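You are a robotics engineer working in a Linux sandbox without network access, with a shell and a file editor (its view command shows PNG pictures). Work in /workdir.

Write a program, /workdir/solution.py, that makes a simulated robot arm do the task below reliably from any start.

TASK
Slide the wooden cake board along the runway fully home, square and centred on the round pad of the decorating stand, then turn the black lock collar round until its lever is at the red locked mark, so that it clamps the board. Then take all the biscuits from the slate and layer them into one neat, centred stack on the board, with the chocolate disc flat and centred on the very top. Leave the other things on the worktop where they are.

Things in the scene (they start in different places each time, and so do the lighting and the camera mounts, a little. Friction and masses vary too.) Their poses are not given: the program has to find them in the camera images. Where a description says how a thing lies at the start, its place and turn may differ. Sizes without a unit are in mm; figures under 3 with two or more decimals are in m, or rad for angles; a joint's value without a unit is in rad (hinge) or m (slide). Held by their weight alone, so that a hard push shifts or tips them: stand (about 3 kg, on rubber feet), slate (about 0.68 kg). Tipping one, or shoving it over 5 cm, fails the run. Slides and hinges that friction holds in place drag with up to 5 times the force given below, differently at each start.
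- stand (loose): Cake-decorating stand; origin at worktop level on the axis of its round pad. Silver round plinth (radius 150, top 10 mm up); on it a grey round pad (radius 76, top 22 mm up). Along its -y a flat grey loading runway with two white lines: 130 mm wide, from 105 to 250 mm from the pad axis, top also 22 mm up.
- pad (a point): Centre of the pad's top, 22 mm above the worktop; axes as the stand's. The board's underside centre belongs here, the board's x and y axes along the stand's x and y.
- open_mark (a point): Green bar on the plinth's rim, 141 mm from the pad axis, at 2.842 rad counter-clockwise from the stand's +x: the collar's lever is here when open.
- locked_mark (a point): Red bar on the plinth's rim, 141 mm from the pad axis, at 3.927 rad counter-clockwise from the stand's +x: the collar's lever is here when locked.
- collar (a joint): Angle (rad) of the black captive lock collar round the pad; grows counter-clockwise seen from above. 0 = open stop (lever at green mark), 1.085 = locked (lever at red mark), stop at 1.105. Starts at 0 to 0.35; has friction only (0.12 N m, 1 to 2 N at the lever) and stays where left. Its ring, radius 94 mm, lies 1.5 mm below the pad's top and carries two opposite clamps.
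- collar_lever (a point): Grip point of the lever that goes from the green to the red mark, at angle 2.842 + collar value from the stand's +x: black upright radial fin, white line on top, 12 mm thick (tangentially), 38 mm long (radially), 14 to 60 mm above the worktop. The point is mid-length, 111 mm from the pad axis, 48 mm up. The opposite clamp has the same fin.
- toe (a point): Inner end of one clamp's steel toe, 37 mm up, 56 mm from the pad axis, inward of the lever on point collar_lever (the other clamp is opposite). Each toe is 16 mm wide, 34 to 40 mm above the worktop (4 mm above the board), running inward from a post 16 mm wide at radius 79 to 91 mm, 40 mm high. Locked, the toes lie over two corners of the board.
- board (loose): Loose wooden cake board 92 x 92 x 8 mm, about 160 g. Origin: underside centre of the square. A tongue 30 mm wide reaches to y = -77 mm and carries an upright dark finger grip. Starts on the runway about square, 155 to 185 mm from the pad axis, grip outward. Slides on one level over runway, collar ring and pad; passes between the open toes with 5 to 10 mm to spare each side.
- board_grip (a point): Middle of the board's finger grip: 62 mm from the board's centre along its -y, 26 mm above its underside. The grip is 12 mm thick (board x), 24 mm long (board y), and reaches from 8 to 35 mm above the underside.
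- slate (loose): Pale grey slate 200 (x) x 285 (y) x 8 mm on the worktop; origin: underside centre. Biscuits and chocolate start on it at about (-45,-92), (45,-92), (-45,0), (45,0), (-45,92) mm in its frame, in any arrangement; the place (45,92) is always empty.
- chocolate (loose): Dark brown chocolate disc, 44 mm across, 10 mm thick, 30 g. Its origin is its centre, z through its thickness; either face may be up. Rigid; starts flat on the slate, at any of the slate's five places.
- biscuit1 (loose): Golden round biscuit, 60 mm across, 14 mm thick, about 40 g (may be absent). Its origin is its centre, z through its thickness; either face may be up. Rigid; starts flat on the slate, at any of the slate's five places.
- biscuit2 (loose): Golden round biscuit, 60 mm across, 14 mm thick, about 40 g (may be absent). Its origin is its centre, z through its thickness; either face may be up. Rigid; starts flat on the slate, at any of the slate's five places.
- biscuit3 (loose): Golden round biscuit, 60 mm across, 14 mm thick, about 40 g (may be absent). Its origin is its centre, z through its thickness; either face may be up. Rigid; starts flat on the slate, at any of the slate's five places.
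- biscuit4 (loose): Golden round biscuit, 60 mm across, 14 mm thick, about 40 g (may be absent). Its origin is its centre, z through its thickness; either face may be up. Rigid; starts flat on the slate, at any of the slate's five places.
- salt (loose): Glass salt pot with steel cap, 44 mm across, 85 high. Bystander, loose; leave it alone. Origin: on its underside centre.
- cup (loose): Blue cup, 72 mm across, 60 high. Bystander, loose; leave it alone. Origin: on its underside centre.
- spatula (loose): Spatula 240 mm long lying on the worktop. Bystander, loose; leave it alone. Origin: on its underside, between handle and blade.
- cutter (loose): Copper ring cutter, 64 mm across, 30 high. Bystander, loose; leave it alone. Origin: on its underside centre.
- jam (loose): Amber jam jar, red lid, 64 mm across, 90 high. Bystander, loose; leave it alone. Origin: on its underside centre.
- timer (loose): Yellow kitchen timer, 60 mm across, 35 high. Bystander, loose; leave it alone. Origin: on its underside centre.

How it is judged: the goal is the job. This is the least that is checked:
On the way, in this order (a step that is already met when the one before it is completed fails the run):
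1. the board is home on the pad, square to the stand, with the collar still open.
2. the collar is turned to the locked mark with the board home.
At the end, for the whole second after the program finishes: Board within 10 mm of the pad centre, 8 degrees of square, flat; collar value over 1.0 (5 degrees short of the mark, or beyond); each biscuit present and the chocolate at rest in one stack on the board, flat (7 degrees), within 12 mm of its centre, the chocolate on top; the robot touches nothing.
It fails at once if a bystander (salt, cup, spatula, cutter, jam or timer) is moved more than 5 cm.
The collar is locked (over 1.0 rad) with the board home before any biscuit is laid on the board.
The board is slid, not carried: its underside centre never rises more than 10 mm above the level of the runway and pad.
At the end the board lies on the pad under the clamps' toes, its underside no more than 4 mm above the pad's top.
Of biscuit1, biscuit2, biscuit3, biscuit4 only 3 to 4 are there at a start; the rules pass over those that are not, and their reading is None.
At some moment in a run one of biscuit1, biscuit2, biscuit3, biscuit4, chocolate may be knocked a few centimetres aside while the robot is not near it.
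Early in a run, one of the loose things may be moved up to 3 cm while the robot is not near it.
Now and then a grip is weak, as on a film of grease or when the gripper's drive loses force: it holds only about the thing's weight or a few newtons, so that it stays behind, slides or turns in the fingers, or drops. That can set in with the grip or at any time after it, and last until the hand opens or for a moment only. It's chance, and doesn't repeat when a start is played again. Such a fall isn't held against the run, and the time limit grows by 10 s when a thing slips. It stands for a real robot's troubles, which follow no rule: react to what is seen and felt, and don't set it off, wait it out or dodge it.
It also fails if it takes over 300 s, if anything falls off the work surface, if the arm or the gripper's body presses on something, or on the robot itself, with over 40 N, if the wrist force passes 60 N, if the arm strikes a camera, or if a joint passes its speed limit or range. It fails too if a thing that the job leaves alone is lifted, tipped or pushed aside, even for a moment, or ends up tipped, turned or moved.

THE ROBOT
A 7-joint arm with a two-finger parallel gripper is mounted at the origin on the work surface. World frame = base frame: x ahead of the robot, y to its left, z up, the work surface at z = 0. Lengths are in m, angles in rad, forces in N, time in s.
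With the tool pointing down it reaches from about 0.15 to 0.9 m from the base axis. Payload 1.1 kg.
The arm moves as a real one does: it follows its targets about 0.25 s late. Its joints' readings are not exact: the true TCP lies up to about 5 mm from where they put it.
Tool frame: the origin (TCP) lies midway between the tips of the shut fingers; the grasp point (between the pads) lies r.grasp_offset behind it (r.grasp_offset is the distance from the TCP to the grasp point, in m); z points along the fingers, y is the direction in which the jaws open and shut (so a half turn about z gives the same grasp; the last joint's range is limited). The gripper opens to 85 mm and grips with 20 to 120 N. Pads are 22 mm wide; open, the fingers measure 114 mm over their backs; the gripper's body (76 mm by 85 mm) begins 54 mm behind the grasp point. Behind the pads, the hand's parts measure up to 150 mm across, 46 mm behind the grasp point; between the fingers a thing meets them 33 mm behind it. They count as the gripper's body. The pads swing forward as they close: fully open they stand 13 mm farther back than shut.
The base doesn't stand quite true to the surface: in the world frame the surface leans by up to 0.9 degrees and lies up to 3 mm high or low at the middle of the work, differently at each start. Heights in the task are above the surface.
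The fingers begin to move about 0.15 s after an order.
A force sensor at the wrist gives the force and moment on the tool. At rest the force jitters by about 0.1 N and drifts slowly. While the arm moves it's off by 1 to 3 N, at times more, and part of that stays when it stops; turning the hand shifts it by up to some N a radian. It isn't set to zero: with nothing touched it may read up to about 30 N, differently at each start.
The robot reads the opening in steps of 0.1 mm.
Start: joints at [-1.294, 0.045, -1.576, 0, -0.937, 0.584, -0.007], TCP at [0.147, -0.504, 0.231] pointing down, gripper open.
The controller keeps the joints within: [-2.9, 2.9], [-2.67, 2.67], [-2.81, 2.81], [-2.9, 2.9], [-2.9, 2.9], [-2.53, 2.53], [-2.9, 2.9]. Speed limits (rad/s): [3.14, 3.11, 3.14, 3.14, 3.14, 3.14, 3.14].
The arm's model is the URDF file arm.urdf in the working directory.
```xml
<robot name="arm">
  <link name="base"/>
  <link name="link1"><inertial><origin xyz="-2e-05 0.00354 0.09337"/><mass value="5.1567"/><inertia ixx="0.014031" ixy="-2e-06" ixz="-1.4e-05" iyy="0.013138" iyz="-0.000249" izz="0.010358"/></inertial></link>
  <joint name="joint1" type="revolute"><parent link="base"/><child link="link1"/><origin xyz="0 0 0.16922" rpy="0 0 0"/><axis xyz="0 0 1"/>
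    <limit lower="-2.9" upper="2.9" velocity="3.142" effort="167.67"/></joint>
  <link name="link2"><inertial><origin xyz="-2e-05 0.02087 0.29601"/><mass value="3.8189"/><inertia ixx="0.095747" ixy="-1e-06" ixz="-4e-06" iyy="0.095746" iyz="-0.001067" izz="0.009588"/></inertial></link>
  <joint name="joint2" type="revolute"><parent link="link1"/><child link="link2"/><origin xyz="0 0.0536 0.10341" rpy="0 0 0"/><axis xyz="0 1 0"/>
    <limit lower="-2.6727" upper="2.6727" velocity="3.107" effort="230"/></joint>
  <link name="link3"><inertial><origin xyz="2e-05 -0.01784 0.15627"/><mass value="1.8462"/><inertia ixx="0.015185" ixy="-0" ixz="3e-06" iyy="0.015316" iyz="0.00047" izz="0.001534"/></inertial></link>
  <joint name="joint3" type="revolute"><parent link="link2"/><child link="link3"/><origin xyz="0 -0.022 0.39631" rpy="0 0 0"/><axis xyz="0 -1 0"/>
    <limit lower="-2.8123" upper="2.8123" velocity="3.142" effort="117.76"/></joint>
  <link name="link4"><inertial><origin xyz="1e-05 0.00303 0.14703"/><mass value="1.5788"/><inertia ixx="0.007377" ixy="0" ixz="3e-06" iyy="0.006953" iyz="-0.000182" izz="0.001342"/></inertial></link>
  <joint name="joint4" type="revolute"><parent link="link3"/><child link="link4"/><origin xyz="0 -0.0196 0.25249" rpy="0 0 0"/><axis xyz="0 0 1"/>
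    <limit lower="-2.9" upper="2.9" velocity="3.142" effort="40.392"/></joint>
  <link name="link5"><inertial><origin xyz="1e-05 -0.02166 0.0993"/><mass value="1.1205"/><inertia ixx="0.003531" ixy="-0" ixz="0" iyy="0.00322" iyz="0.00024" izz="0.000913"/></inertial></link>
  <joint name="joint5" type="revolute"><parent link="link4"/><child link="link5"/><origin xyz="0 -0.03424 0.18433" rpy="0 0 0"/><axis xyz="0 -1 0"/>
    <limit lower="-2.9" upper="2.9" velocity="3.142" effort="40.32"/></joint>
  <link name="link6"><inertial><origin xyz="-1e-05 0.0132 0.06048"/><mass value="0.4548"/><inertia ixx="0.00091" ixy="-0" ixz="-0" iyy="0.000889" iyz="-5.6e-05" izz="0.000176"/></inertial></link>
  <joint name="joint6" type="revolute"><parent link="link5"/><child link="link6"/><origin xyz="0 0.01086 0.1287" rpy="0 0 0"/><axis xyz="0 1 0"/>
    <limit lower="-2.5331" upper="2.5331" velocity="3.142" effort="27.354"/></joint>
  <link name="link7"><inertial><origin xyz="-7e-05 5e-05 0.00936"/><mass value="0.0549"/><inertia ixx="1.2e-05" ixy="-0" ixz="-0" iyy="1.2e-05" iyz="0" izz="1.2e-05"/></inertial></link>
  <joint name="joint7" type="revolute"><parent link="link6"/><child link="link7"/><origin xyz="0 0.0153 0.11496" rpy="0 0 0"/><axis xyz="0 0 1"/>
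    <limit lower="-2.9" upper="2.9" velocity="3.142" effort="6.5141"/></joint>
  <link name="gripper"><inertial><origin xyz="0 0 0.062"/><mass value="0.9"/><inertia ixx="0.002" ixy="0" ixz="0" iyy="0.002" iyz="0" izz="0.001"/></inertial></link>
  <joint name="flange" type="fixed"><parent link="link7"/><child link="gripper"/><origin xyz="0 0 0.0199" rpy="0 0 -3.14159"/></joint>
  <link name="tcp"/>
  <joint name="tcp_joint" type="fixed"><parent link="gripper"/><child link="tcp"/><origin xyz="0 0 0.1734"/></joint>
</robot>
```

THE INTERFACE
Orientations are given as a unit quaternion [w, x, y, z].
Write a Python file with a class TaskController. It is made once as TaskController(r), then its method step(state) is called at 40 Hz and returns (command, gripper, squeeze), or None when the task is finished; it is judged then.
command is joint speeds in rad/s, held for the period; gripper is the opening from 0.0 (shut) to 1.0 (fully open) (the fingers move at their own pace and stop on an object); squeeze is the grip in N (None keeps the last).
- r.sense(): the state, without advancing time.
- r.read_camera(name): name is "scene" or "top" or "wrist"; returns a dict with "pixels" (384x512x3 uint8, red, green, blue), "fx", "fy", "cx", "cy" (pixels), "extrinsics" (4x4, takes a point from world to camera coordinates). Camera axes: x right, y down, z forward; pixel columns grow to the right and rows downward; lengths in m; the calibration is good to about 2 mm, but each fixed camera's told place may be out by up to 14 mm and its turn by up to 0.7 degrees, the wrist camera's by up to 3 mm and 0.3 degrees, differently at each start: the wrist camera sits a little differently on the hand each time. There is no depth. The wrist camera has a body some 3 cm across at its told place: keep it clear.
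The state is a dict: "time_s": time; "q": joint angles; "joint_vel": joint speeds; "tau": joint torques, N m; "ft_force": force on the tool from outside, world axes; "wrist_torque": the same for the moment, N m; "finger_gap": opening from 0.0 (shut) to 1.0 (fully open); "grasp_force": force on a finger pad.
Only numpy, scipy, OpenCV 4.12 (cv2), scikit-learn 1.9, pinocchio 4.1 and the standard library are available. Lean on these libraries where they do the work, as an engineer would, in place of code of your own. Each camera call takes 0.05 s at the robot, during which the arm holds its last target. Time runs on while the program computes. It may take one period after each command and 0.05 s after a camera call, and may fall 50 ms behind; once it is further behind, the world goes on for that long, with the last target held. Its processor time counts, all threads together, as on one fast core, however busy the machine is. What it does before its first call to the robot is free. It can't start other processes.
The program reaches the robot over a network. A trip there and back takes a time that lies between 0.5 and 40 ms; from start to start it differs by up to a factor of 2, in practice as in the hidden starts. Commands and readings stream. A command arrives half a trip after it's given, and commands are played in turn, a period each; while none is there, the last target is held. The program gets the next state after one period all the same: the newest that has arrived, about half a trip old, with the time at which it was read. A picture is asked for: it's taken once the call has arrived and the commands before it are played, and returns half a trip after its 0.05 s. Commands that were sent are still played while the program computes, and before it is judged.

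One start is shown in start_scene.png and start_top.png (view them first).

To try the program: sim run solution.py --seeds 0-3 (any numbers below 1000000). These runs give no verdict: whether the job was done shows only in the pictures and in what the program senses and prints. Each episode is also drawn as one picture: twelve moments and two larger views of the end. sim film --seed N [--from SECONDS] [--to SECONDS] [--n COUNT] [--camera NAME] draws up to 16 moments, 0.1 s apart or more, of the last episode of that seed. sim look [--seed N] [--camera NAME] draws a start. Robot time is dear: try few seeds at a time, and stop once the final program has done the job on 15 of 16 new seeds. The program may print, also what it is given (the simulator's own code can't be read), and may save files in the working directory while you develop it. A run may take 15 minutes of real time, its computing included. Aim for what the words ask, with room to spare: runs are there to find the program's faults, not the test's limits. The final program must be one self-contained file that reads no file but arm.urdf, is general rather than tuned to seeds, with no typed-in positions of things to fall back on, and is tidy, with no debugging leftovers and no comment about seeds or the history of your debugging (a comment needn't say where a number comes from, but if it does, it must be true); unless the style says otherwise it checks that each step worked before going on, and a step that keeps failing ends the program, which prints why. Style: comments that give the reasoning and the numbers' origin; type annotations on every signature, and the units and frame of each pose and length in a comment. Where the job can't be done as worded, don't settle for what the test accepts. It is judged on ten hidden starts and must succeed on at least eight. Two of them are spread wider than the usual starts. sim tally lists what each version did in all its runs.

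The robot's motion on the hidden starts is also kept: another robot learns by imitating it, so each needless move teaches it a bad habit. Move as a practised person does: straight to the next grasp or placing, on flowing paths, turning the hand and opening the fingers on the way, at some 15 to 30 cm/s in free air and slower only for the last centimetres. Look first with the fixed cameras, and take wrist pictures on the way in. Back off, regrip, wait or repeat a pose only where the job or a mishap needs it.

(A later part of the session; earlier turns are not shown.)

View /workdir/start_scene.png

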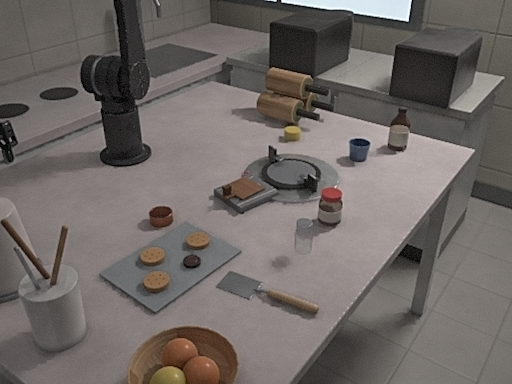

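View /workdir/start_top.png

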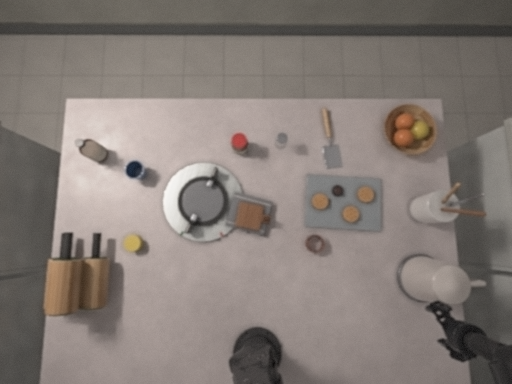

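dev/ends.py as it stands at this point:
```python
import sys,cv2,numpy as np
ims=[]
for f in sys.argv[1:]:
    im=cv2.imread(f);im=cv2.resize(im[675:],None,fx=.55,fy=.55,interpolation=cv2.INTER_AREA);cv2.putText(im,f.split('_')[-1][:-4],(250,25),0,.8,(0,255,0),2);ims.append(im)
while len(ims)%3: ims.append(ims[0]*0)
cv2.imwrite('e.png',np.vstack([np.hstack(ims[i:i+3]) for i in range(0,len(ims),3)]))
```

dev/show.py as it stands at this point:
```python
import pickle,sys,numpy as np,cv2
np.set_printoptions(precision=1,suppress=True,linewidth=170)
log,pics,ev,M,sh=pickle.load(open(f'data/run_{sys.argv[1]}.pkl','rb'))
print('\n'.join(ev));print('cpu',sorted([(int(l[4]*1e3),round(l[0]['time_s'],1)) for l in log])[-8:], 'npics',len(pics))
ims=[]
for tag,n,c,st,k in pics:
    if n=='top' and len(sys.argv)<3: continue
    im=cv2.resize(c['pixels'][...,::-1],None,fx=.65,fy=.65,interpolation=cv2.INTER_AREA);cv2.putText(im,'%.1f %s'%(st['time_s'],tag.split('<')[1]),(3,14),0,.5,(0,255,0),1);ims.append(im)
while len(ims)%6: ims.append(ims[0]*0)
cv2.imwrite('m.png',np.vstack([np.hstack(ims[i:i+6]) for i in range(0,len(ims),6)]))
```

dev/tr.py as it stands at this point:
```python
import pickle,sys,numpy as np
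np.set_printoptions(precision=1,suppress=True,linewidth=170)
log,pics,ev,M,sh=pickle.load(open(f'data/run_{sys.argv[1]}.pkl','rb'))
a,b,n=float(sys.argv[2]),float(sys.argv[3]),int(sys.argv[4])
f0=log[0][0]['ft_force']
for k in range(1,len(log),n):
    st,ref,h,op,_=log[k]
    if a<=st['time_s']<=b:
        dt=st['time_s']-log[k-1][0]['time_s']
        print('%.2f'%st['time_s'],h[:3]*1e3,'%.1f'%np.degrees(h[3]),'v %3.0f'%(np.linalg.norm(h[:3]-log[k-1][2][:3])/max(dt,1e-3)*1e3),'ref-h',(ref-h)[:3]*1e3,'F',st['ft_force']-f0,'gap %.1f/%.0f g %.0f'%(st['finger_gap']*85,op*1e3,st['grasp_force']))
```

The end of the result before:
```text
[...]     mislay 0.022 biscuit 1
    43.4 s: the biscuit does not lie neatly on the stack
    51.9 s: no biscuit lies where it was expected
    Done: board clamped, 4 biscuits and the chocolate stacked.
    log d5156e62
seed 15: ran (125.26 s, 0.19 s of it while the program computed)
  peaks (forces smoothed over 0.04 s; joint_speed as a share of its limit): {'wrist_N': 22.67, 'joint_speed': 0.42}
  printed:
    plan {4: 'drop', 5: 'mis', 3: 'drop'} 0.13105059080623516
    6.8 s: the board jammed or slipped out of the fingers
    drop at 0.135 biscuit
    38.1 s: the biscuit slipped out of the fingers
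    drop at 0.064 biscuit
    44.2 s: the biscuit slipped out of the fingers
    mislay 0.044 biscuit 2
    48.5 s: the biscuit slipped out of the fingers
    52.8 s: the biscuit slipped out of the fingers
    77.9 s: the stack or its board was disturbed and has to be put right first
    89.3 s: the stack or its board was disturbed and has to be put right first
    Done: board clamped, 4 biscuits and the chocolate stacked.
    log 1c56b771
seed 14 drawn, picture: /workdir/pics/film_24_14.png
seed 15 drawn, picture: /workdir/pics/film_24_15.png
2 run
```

```bash
cd /workdir; python3 dev/ends.py pics/film_22_1*.png pics/film_24_1*.png; for k in db533a22 1c56b771 734ab1ed; do echo == $k;python3 dev/show.py $k | sed 's/np.float64//g' | cut -c1-150 | grep -E "measure|stack|held|descend 0.0[1-9]|descend 0.0 False|loose" | awk '$1>30'; cp m.png m_$k.png; done; python3 dev/tr.py 734ab1ed 4.5 12 6 | cut -c1-125
```

View /workdir/m_734ab1ed.png

View /workdir/e.png

```text
== db533a22
32.00 descend 0.014 True [384.4, -324.9, 11.3, 66.6] err [0.4, -0.6, 1.2, 0.0] dF [0.5 0.3 0. ]
35.62 stack False 0 [([23.8, -11.2, 24.0], (2.5))]
36.17 measure biscuit False [633.6, 187.7, 45.1] ([633.7, 187.8, 45.0], (0.0))
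38.31 descend 0.014 True [633.7, 187.8, 30.2, 57.8] err [0.6, 0.1, 1.3, 0.0] dF [-0.7 -0.1 -0.2]
40.36 measure biscuit True [604.0, 166.0, 21.1] ([629.0, 181.7, 44.5], (1.2))
42.66 descend 0.014 True [629.1, 181.6, 29.7, 57.8] err [0.6, 0.1, 1.3, 0.0] dF [-0.1 -0.1  0.3]
44.36 held [-0.4, -0.0, -13.8] ([-0.5, -0.1, -13.8], (0.9))
44.36 stack True 0 []
46.12 loose [('b', [364.3, -408.9]), ('b', [384.3, -324.9]), ('b', [460.3, -436.9]), ('c', [476.3, -348.9])]
46.12 stack False 1 [([12.3, -42.7, 56.2], (1.0))]
47.44 stack False 1 [([65.8, -60.1, 15.2], (3.4))]
48.00 measure biscuit False [622.7, 156.0, 77.4] ([675.8, 138.6, 35.8], (3.7))
51.02 descend 0.014 True [675.5, 138.9, 21.0, -7.2] err [0.6, 0.1, 1.3, 0.0] dF [-0.2 -1.  -0.7]
53.08 held [-0.3, 0.0, -13.8] ([1.3, 0.3, -14.7], (4.2))
53.08 stack False 1 []
56.98 descend 0.014 False [434.1, -246.7, 7.9, 68.3] err [0.7, -0.5, 2.8, 0.0] dF [-1.1  0.3  7.3]
60.27 stack False 1 []
62.51 measure biscuit False [434.3, -245.9, 23.6] ([434.3, -245.9, 23.9], (0.8))
66.43 held [0.2, -0.0, -13.3] None
66.43 stack True 0 [([-51.2, -118.5, 16.0], (0.6))]
67.64 measure biscuit True [587.6, 141.1, 21.4] ([558.7, 79.8, 37.0], (0.7))
70.22 descend 0.014 True [558.8, 79.8, 22.2, 68.5] err [0.7, -0.3, 1.2, -0.0] dF [-0.   0.2  0.2]
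71.94 held [-0.0, -0.0, -13.9] ([-0.5, -0.1, -13.3], (0.3))
71.94 stack True 0 []
74.03 loose [('b', [364.2, -409.1]), ('b', [384.2, -325.1]), ('b', [460.2, -437.1]), ('c', [476.2, -349.1])]
74.90 stack True 1 [([1.9, 0.1, 23.0], (1.0))]
76.85 measure biscuit False [384.2, -325.1, 22.5] ([384.2, -325.1, 23.8], (0.9))
81.13 held [0.4, -0.0, -13.3] ([0.5, -0.1, -13.0], (0.6))
81.13 stack True 1 [([2.0, 0.4, 23.5], (5.9))]
82.63 loose [('b', [364.2, -409.1]), ('b', [460.2, -437.1]), ('c', [476.2, -349.1])]
83.46 stack True 2 [([1.2, -0.4, 36.9], (1.1))]
85.72 measure biscuit False [460.6, -435.3, 22.5] ([461.5, -435.6, 25.4], (0.6))
90.27 held [0.6, -0.0, -13.1] ([0.7, -0.1, -12.9], (0.5))
90.27 stack True 2 [([1.4, -0.2, 37.5], (2.1))]
91.72 loose [('b', [364.6, -407.3]), ('c', [476.6, -347.3])]
92.55 stack True 3 [([1.5, -0.1, 51.2], (1.4))]
94.80 measure biscuit False [364.2, -408.6, 22.5] ([362.5, -410.3, 24.1], (0.6))
99.43 held [0.6, -0.0, -13.2] ([0.5, -0.1, -12.6], (0.7))
99.43 stack True 3 [([1.5, 0.0, 52.0], (0.2))]
100.87 loose [('c', [476.2, -348.6])]
101.69 stack True 4 [([1.4, -0.0, 65.0], (0.8))]
103.62 measure chocolate False [475.7, -347.1, 22.5] ([475.7, -347.1, 20.8], (0.0))
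107.97 held [0.5, -0.0, -6.3] ([0.1, -0.0, -5.7], (0.0))
107.97 stack True 4 [([1.4, -0.0, 65.9], (2.2))]
== 1c56b771
31.30 loose [('b', [399.4, -252.6]), ('b', [443.4, -360.6]), ('c', [363.4, -344.6])]
32.12 stack True 2 [([2.2, 0.9, 37.8], (2.2))]
33.80 measure biscuit False [397.8, -252.3, 23.5] ([397.8, -252.3, 15.8], (0.6))
37.80 held [0.1, -0.0, -13.3] None
37.80 stack True 2 [([2.3, 2.1, 38.2], (8.1))]
39.13 measure biscuit True [610.5, 176.5, 20.6] ([572.5, 137.2, 61.1], (17.2))
41.98 descend 0.014 True [574.5, 136.9, 46.7, 13.7] err [0.6, 0.1, 1.2, 0.0] dF [ 0.1  0.  -0.3]
43.81 held [-2.6, -0.0, -13.6] ([-1.2, -0.6, -13.8], (17.2))
43.81 stack True 2 [([2.6, 1.5, 37.3], (3.0))]
45.18 measure biscuit True [579.7, 153.8, 20.8] ([574.9, 133.6, 51.2], (16.9))
47.82 descend 0.014 True [573.7, 135.3, 36.7, 12.2] err [0.6, 0.1, 1.3, 0.0] dF [-0.2  0.   0.4]
49.82 measure biscuit True [572.6, 134.9, 20.8] ([576.1, 130.4, 51.4], (16.3))
52.44 descend 0.014 True [575.0, 132.0, 36.9, 12.2] err [0.6, -0.1, 1.3, -0.0] dF [-0.2  0.3  0.5]
54.29 measure biscuit True [575.6, 131.9, 20.8] ([576.2, 130.4, 50.0], (15.8))
56.92 descend 0.014 True [575.0, 131.9, 35.6, 12.2] err [0.6, 0.1, 1.3, 0.0] dF [ 0.3 -0.4 -0. ]
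58.79 held [0.1, 0.0, -13.6] ([0.5, 2.1, -13.4], (18.1))
58.79 stack True 2 [([3.1, 2.0, 37.3], (5.1))]
61.20 descend 0.014 True [618.4, 186.9, 66.8, 42.2] err [0.6, 0.1, 1.3, 0.0] dF [-0.   0.  -0.4]
61.33 loose [('b', [441.8, -360.3]), ('c', [361.8, -344.3])]
62.12 stack True 3 [([0.5, 0.7, 53.0], (1.8))]
64.10 measure biscuit False [442.0, -360.7, 23.5] ([444.6, -361.4, 14.9], (1.7))
68.51 held [-0.2, -0.0, -13.2] ([2.6, -0.1, -12.5], (0.7))
68.51 stack False 2 [([8.2, -2.3, 53.0], (10.0))]
69.76 held [2.6, -0.1, -12.5] ([2.5, -0.1, -12.4], (0.3))
69.76 stack False 2 [([7.9, -3.9, 51.8], (1.5))]
74.18 descend 0.014 True [444.2, -363.8, 1.6, 77.5] err [0.5, -0.5, 1.2, 0.0] dF [-0.4  0.7  0.3]
77.86 stack False 2 [([7.9, -3.6, 52.4], (1.1))]
77.86 measure biscuit False [624.9, 184.0, 73.1] ([624.8, 183.8, 72.9], (0.6))
80.19 descend 0.014 True [624.8, 183.9, 58.1, 67.2] err [0.6, 0.1, 1.3, 0.0] dF [ 0.1 -0.   0.2]
81.79 held [-0.4, -0.0, -13.8] ([-0.2, -0.1, -13.1], (0.4))
81.79 stack False 1 [([10.7, -2.3, 37.6], (5.3))]
85.92 descend 0.014 False [398.0, -252.3, 1.7, 63.5] err [0.5, -0.5, 1.3, 0.0] dF [0.7 1.3 7.1]
89.27 stack False 1 [([10.7, -2.1, 38.2], (1.3))]
89.75 measure biscuit False [627.6, 185.6, 59.0] ([628.0, 185.1, 57.0], (1.2))
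91.85 descend 0.014 True [627.9, 185.2, 42.3, 67.2] err [0.6, 0.2, 1.3, -0.0] dF [-0.3 -0.7 -1.8]
93.47 held [-0.6, -0.0, -13.8] ([-0.3, -0.1, -14.6], (0.4))
93.47 stack True 1 [([2.4, 1.1, 23.0], (5.1))]
95.41 loose [('b', [394.0, -256.7]), ('b', [442.0, -364.7]), ('c', [362.0, -344.7])]
96.26 stack True 2 [([1.3, -1.0, 37.4], (3.5))]
97.93 measure biscuit False [395.2, -256.3, 23.5] ([396.6, -255.0, 17.1], (1.1))
101.93 held [0.2, -0.0, -13.3] ([2.7, -0.1, -11.8], (0.7))
101.93 stack True 2 [([1.6, 1.3, 38.7], (7.2))]
103.39 loose [('b', [443.2, -364.3]), ('c', [363.2, -344.3])]
104.19 stack True 3 [([2.5, 0.7, 51.8], (1.5))]
106.19 measure biscuit False [444.0, -364.7, 23.5] ([444.0, -364.7, 14.4], (0.6))
110.60 held [-0.2, -0.0, -13.3] ([3.6, 0.0, -14.3], (1.2))
110.60 stack True 3 [([2.6, 2.4, 50.9], (5.7))]
112.00 descend 0.0 False [617.3, 185.2, 70.3, 72.6] err [1.3, 0.3, 2.3, -0.0] dF [-1.6 -1.3  6.5]
112.12 loose [('c', [364.0, -344.7])]
112.92 stack True 4 [([2.4, 0.8, 65.8], (2.1))]
114.96 measure chocolate False [364.2, -345.5, 23.5] ([364.2, -345.5, 6.4], (0.0))
117.48 descend 0.032 False [364.2, -345.5, -19.4, 64.6] err [0.5, -0.5, 15.2, 0.0] dF [-0.9 -0.3 11.7]
121.33 held [-0.0, 0.0, -6.6] ([2.2, -0.4, -7.3], (0.0))
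121.33 stack True 4 [([2.6, 2.2, 66.3], (5.2))]
== 734ab1ed
32.07 held [0.9, -0.0, -13.3] ([2.5, -0.1, -12.5], (0.9))
32.07 stack True 1 [([2.7, 2.7, 23.7], (6.9))]
33.58 loose [('b', [509.0, -374.6]), ('b', [533.0, -450.6]), ('c', [401.0, -442.6])]
34.40 stack True 2 [([2.4, 1.0, 37.4], (0.7))]
36.41 measure biscuit False [509.2, -376.0, 17.6] ([510.3, -374.0, 20.8], (1.0))
41.11 measure biscuit True [558.1, -90.2, 17.8] ([539.7, -149.0, 14.0], (1.5))
43.69 descend 0.014 True [539.8, -148.9, -0.8, 81.1] err [0.5, -0.6, 1.2, -0.0] dF [-0.2 -0.2  0.1]
45.94 held [0.3, -0.0, -13.9] ([-1.2, -0.0, -11.5], (0.7))
45.94 stack True 2 [([2.5, 2.7, 37.6], (3.4))]
47.40 loose [('b', [533.2, -452.0]), ('c', [401.2, -444.0])]
48.23 stack True 3 [([2.1, 1.1, 50.6], (1.4))]
50.50 measure biscuit False [534.2, -450.9, 17.6] ([534.2, -450.9, 22.2], (1.2))
55.08 held [0.6, -0.0, -13.1] ([2.0, -0.1, -11.2], (1.2))
55.08 stack True 3 [([2.4, 2.6, 52.0], (6.1))]
56.58 measure biscuit True [603.4, 197.9, 16.7] None
57.58 stack True 3 [([1.5, 3.5, 50.9], (0.9))]
57.74 loose [('c', [402.2, -438.9])]
61.08 loose [('c', [634.2, -542.9])]
64.60 stack False 3 [([1.6, 3.7, 51.8], (1.3)), ([-30.1, -44.6, 46.1], (17.7))]
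64.76 loose [('b', [574.1, 157.8]), ('c', [402.2, -442.9])]
65.33 measure biscuit False [574.1, 157.8, 63.6] ([574.5, 159.9, 68.6], (66.8))
67.41 descend 0.014 True [574.0, 153.5, 58.1, 88.6] err [0.9, 0.2, 1.5, 0.0] dF [0.  0.8 0.6]
69.11 measure biscuit True [574.5, 159.9, 68.6] ([562.2, 171.0, 50.4], (10.0))
72.24 descend 0.014 True [561.3, 170.3, 35.8, 18.6] err [0.6, 0.3, 1.2, -0.0] dF [ 0.3 -0.2 -0.2]
73.69 measure biscuit False [606.7, 209.4, 67.2] ([592.8, 209.0, 78.1], (21.0))
75.77 descend 0.014 True [591.2, 207.1, 63.8, 53.6] err [0.5, 0.2, 1.3, -0.0] dF [ 0.1 -0.1 -0.2]
77.49 measure biscuit True [592.8, 209.0, 78.1] ([608.5, 209.5, 70.6], (1.8))
79.72 descend 0.014 True [608.7, 209.6, 55.8, 53.6] err [0.6, 0.1, 1.3, -0.0] dF [ 0.1 -0.2  0. ]
82.05 measure biscuit True [562.2, 171.0, 50.4] ([519.5, 185.8, 29.9], (5.1))
84.85 descend 0.014 True [520.1, 185.9, 15.2, -21.4] err [0.6, 0.2, 1.2, -0.0] dF [ 0.  -0.1  0.1]
87.20 held [-1.0, 0.0, -13.9] ([-0.9, 0.2, -15.0], (5.4))
87.20 stack False 0 [([4.4, 7.2, 51.3], (4.5))]
91.98 descend 0.014 False [534.3, -450.6, 6.1, 83.8] err [0.7, -0.6, 1.8, -0.0] dF [-0.7  1.6  6. ]
95.91 stack False 0 [([4.4, 7.0, 51.4], (1.0))]
4.53 [615.1 -29.2  33.6] -86.0 v   4 ref-h [-1.2  0.  -1.9] F [-0.   0.1  0. ] gap 34.2/0 g 0
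4.68 [614.7 -29.2  33. ] -86.0 v   7 ref-h [-0.8  0.1 -1.2] F [0.4 0.1 6.1] gap 11.9/0 g 12
4.83 [614.9 -29.2  33. ] -86.0 v   1 ref-h [-0.8  1.7  0.3] F [-1.1 -0.1  5.5] gap 11.5/0 g 23
4.98 [614.9 -29.2  33. ] -86.0 v   1 ref-h [-0.1  9.6  0.4] F [-1.  -0.1  5.4] gap 11.5/0 g 23
5.13 [615.1 -26.9  33. ] -86.2 v  39 ref-h [ 1.  22.1  0.5] F [-0.3 -1.7  4.6] gap 11.5/0 g 23
5.28 [614.7 -15.8  33. ] -86.2 v  95 ref-h [ 2.6 29.   0.5] F [ 0.3 -1.7  3.3] gap 11.5/0 g 23
5.43 [614.8   0.5  33. ] -86.1 v 116 ref-h [ 2.7 30.7  0.5] F [-0.2 -0.6  1.6] gap 11.5/0 g 22
5.58 [616.1  18.3  33.1] -86.0 v 120 ref-h [ 0.5 30.9  0.4] F [-0.1 -0.4 -0.6] gap 11.5/0 g 22
5.79 [616.6  40.5  33.5] -86.0 v  87 ref-h [-1.8 27.1 -0.1] F [-0.3 -0.6 -1.9] gap 11.5/0 g 22
5.94 [616.2  55.2  33.8] -86.1 v 108 ref-h [-3.5 30.9 -0.6] F [ 0.4 -0.3 -1.5] gap 11.5/0 g 22
6.09 [614.8  72.7  33.9] -86.2 v 121 ref-h [-3.3 31.4 -0.8] F [-0.3 -0.3 -1. ] gap 11.5/0 g 22
6.24 [613.3  90.8  33.8] -86.2 v 121 ref-h [-3.  30.4 -0.9] F [ 0.2 -0.5 -1.8] gap 11.5/0 g 22
6.44 [611.9 113.7  33.9] -86.2 v 101 ref-h [-2.6 19.5 -1.1] F [-0.3 -0.  -0.2] gap 21.1/0 g 0
6.59 [610.9 125.4  33.8] -86.2 v  69 ref-h [-2.7 12.9 -1.1] F [-0.   0.5  0.2] gap 21.2/0 g 0
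6.74 [609.8 133.5  33.5] -86.2 v  41 ref-h [-1.9  5.4 -0.9] F [0.3 0.4 0.2] gap 21.2/0 g 0
6.95 [608.8 137.8  33.4] -86.2 v  12 ref-h [-0.4  0.  -0.4] F [0.2 0.  0. ] gap 0.0/40 g 0
7.10 [608.7 138.3  33.4] -86.2 v   3 ref-h [ 0.4 -1.4  0.1] F [-0.2 -0.  -0. ] gap 2.4/40 g 0
7.25 [609.2 138.4  33.9] -86.2 v   5 ref-h [-0.1 -1.5  2.1] F [-0.   0.1  0.2] gap 24.5/85 g 0
7.40 [608.9 138.3  34.2] -86.1 v   8 ref-h [ 0.2 -1.5 21.9] F [-0.1  0.1 -0.1] gap 46.7/85 g 0
7.55 [607.1 137.4  40.9] -86.1 v 103 ref-h [ 1.9 -0.6 55.1] F [-0.7 -0.2 -1.2] gap 68.6/85 g 0
7.70 [608.6 137.2  69. ] -86.1 v 230 ref-h [ 0.7 -5.2 66.6] F [-0.3  0.3  0.6] gap 84.9/85 g 0
7.85 [610.1 135.7 106.4] -86.1 v 250 ref-h [  0.  -21.2  48.9] F [-0.1  0.1  1.2] gap 85.0/85 g 0
8.05 [611.6 121.5 143.8] -86.4 v 153 ref-h [ -1.  -16.8  13.6] F [-0.6 -1.   0.4] gap 85.0/40 g 0
8.20 [611.3 110.7 153.4] -86.6 v  64 ref-h [-0.1 -7.1 -1.2] F [ 0.1 -0.3  0.1] gap 82.7/40 g 0
8.35 [611.5 106.  154.8] -86.7 v  20 ref-h [  0.1  -3.2 -21.7] F [-0.  -0.3 -0.2] gap 62.4/40 g 0
8.50 [616.2 104.9 150.8] -86.6 v  87 ref-h [ -4.6  -2.  -49.7] F [ 0.7 -0.2  0.6] gap 40.8/40 g 0
8.65 [615.  103.9 126. ] -86.6 v 199 ref-h [ -3.4  -1.1 -59. ] F [-0.  -0.2  1.1] gap 40.0/40 g 0
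8.80 [614.7 103.7  94.5] -86.5 v 212 ref-h [ -3.1  -0.8 -51.2] F [ 0.  -0.8  0.9] gap 40.0/40 g 0
8.95 [614.2 103.5  65.4] -86.5 v 172 ref-h [ -2.6  -0.6 -30.9] F [-0.5 -0.6 -0.1] gap 40.0/40 g 0
9.10 [613.2 103.3  46.4] -86.5 v  95 ref-h [ -1.6  -0.4 -12.5] F [-0.1 -0.8 -0.7] gap 40.0/40 g 0
9.25 [612.8 103.1  38.6] -86.5 v  29 ref-h [-1.2 -0.2 -4.7] F [-0.2 -0.4 -0.2] gap 40.0/40 g 0
9.40 [612.9 103.1  36.4] -86.6 v  10 ref-h [-1.2 -0.3 -2.5] F [0.  0.2 0. ] gap 40.0/0 g 0
9.55 [612.7 103.   35.5] -86.6 v   6 ref-h [-1.1 -0.2 -1.6] F [-0.1  0.  -0. ] gap 26.8/0 g 0
9.70 [612.6 103.   35.2] -86.5 v   1 ref-h [-1.  -0.1 -1.1] F [-0.7 -0.1  5. ] gap 11.4/0 g 27
9.85 [612.6 103.   35.2] -86.5 v   1 ref-h [-1.9  2.5  0.4] F [-0.7  0.   5.7] gap 11.4/0 g 27
10.00 [612.6 103.   35.2] -86.5 v   1 ref-h [-3.4 11.3  0.5] F [-0.7 -0.   5.7] gap 11.4/0 g 27
10.15 [612.1 106.1  35.2] -86.6 v  44 ref-h [-3.7 19.9  0.6] F [ 0.7 -1.6  4.4] gap 11.4/0 g 27
10.30 [610.2 116.3  35.2] -86.5 v  79 ref-h [-2.3 17.7  0.6] F [ 0.6 -1.4  1.8] gap 11.4/0 g 26
10.45 [606.9 126.6  35.2] -86.3 v  60 ref-h [0.8 9.4 0.6] F [ 0.3 -0.3  2.2] gap 11.4/0 g 26
10.60 [605.8 132.6  35.4] -86.2 v  28 ref-h [1.9 3.4 0.3] F [-0.1 -0.3 -0.6] gap 11.3/0 g 26
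10.81 [607.2 135.   35.8] -86.3 v   7 ref-h [ 0.5  0.9 -0.2] F [-0.1 -0.1 -1.8] gap 11.3/0 g 26
10.96 [607.8 135.4  36. ] -86.3 v   3 ref-h [-0.1 -0.1 -0.6] F [ 0.1 -0.1 -1.7] gap 11.3/0 g 26
11.11 [608.1 135.5  36.1] -86.3 v   0 ref-h [-0.2 -1.1 -0.8] F [-0.  -0.2 -1.7] gap 11.3/0 g 26
11.26 [608.1 135.5  36. ] -86.2 v   0 ref-h [-0.2 -1.5 -0.9] F [ 0.1 -0.3 -1.7] gap 11.3/0 g 26
11.46 [608.1 135.4  36. ] -86.1 v   2 ref-h [-0.2 -1.4 -0.9] F [ 0.  -0.1 -1.7] gap 11.3/40 g 26
11.61 [608.2 135.   35.9] -86.1 v   4 ref-h [-0.3 -1.  -0.7] F [-0.  -0.2 -0.1] gap 20.9/40 g 0
11.76 [608.3 134.4  35.9] -86.1 v   4 ref-h [-0.4 -0.4 10.9] F [ 0.2 -0.1  0.2] gap 39.8/40 g 0
11.91 [607.4 133.9  37.5] -86.2 v  44 ref-h [ 0.5  0.1 40.9] F [-0.6 -0.2 -0.7] gap 40.0/40 g 0
```

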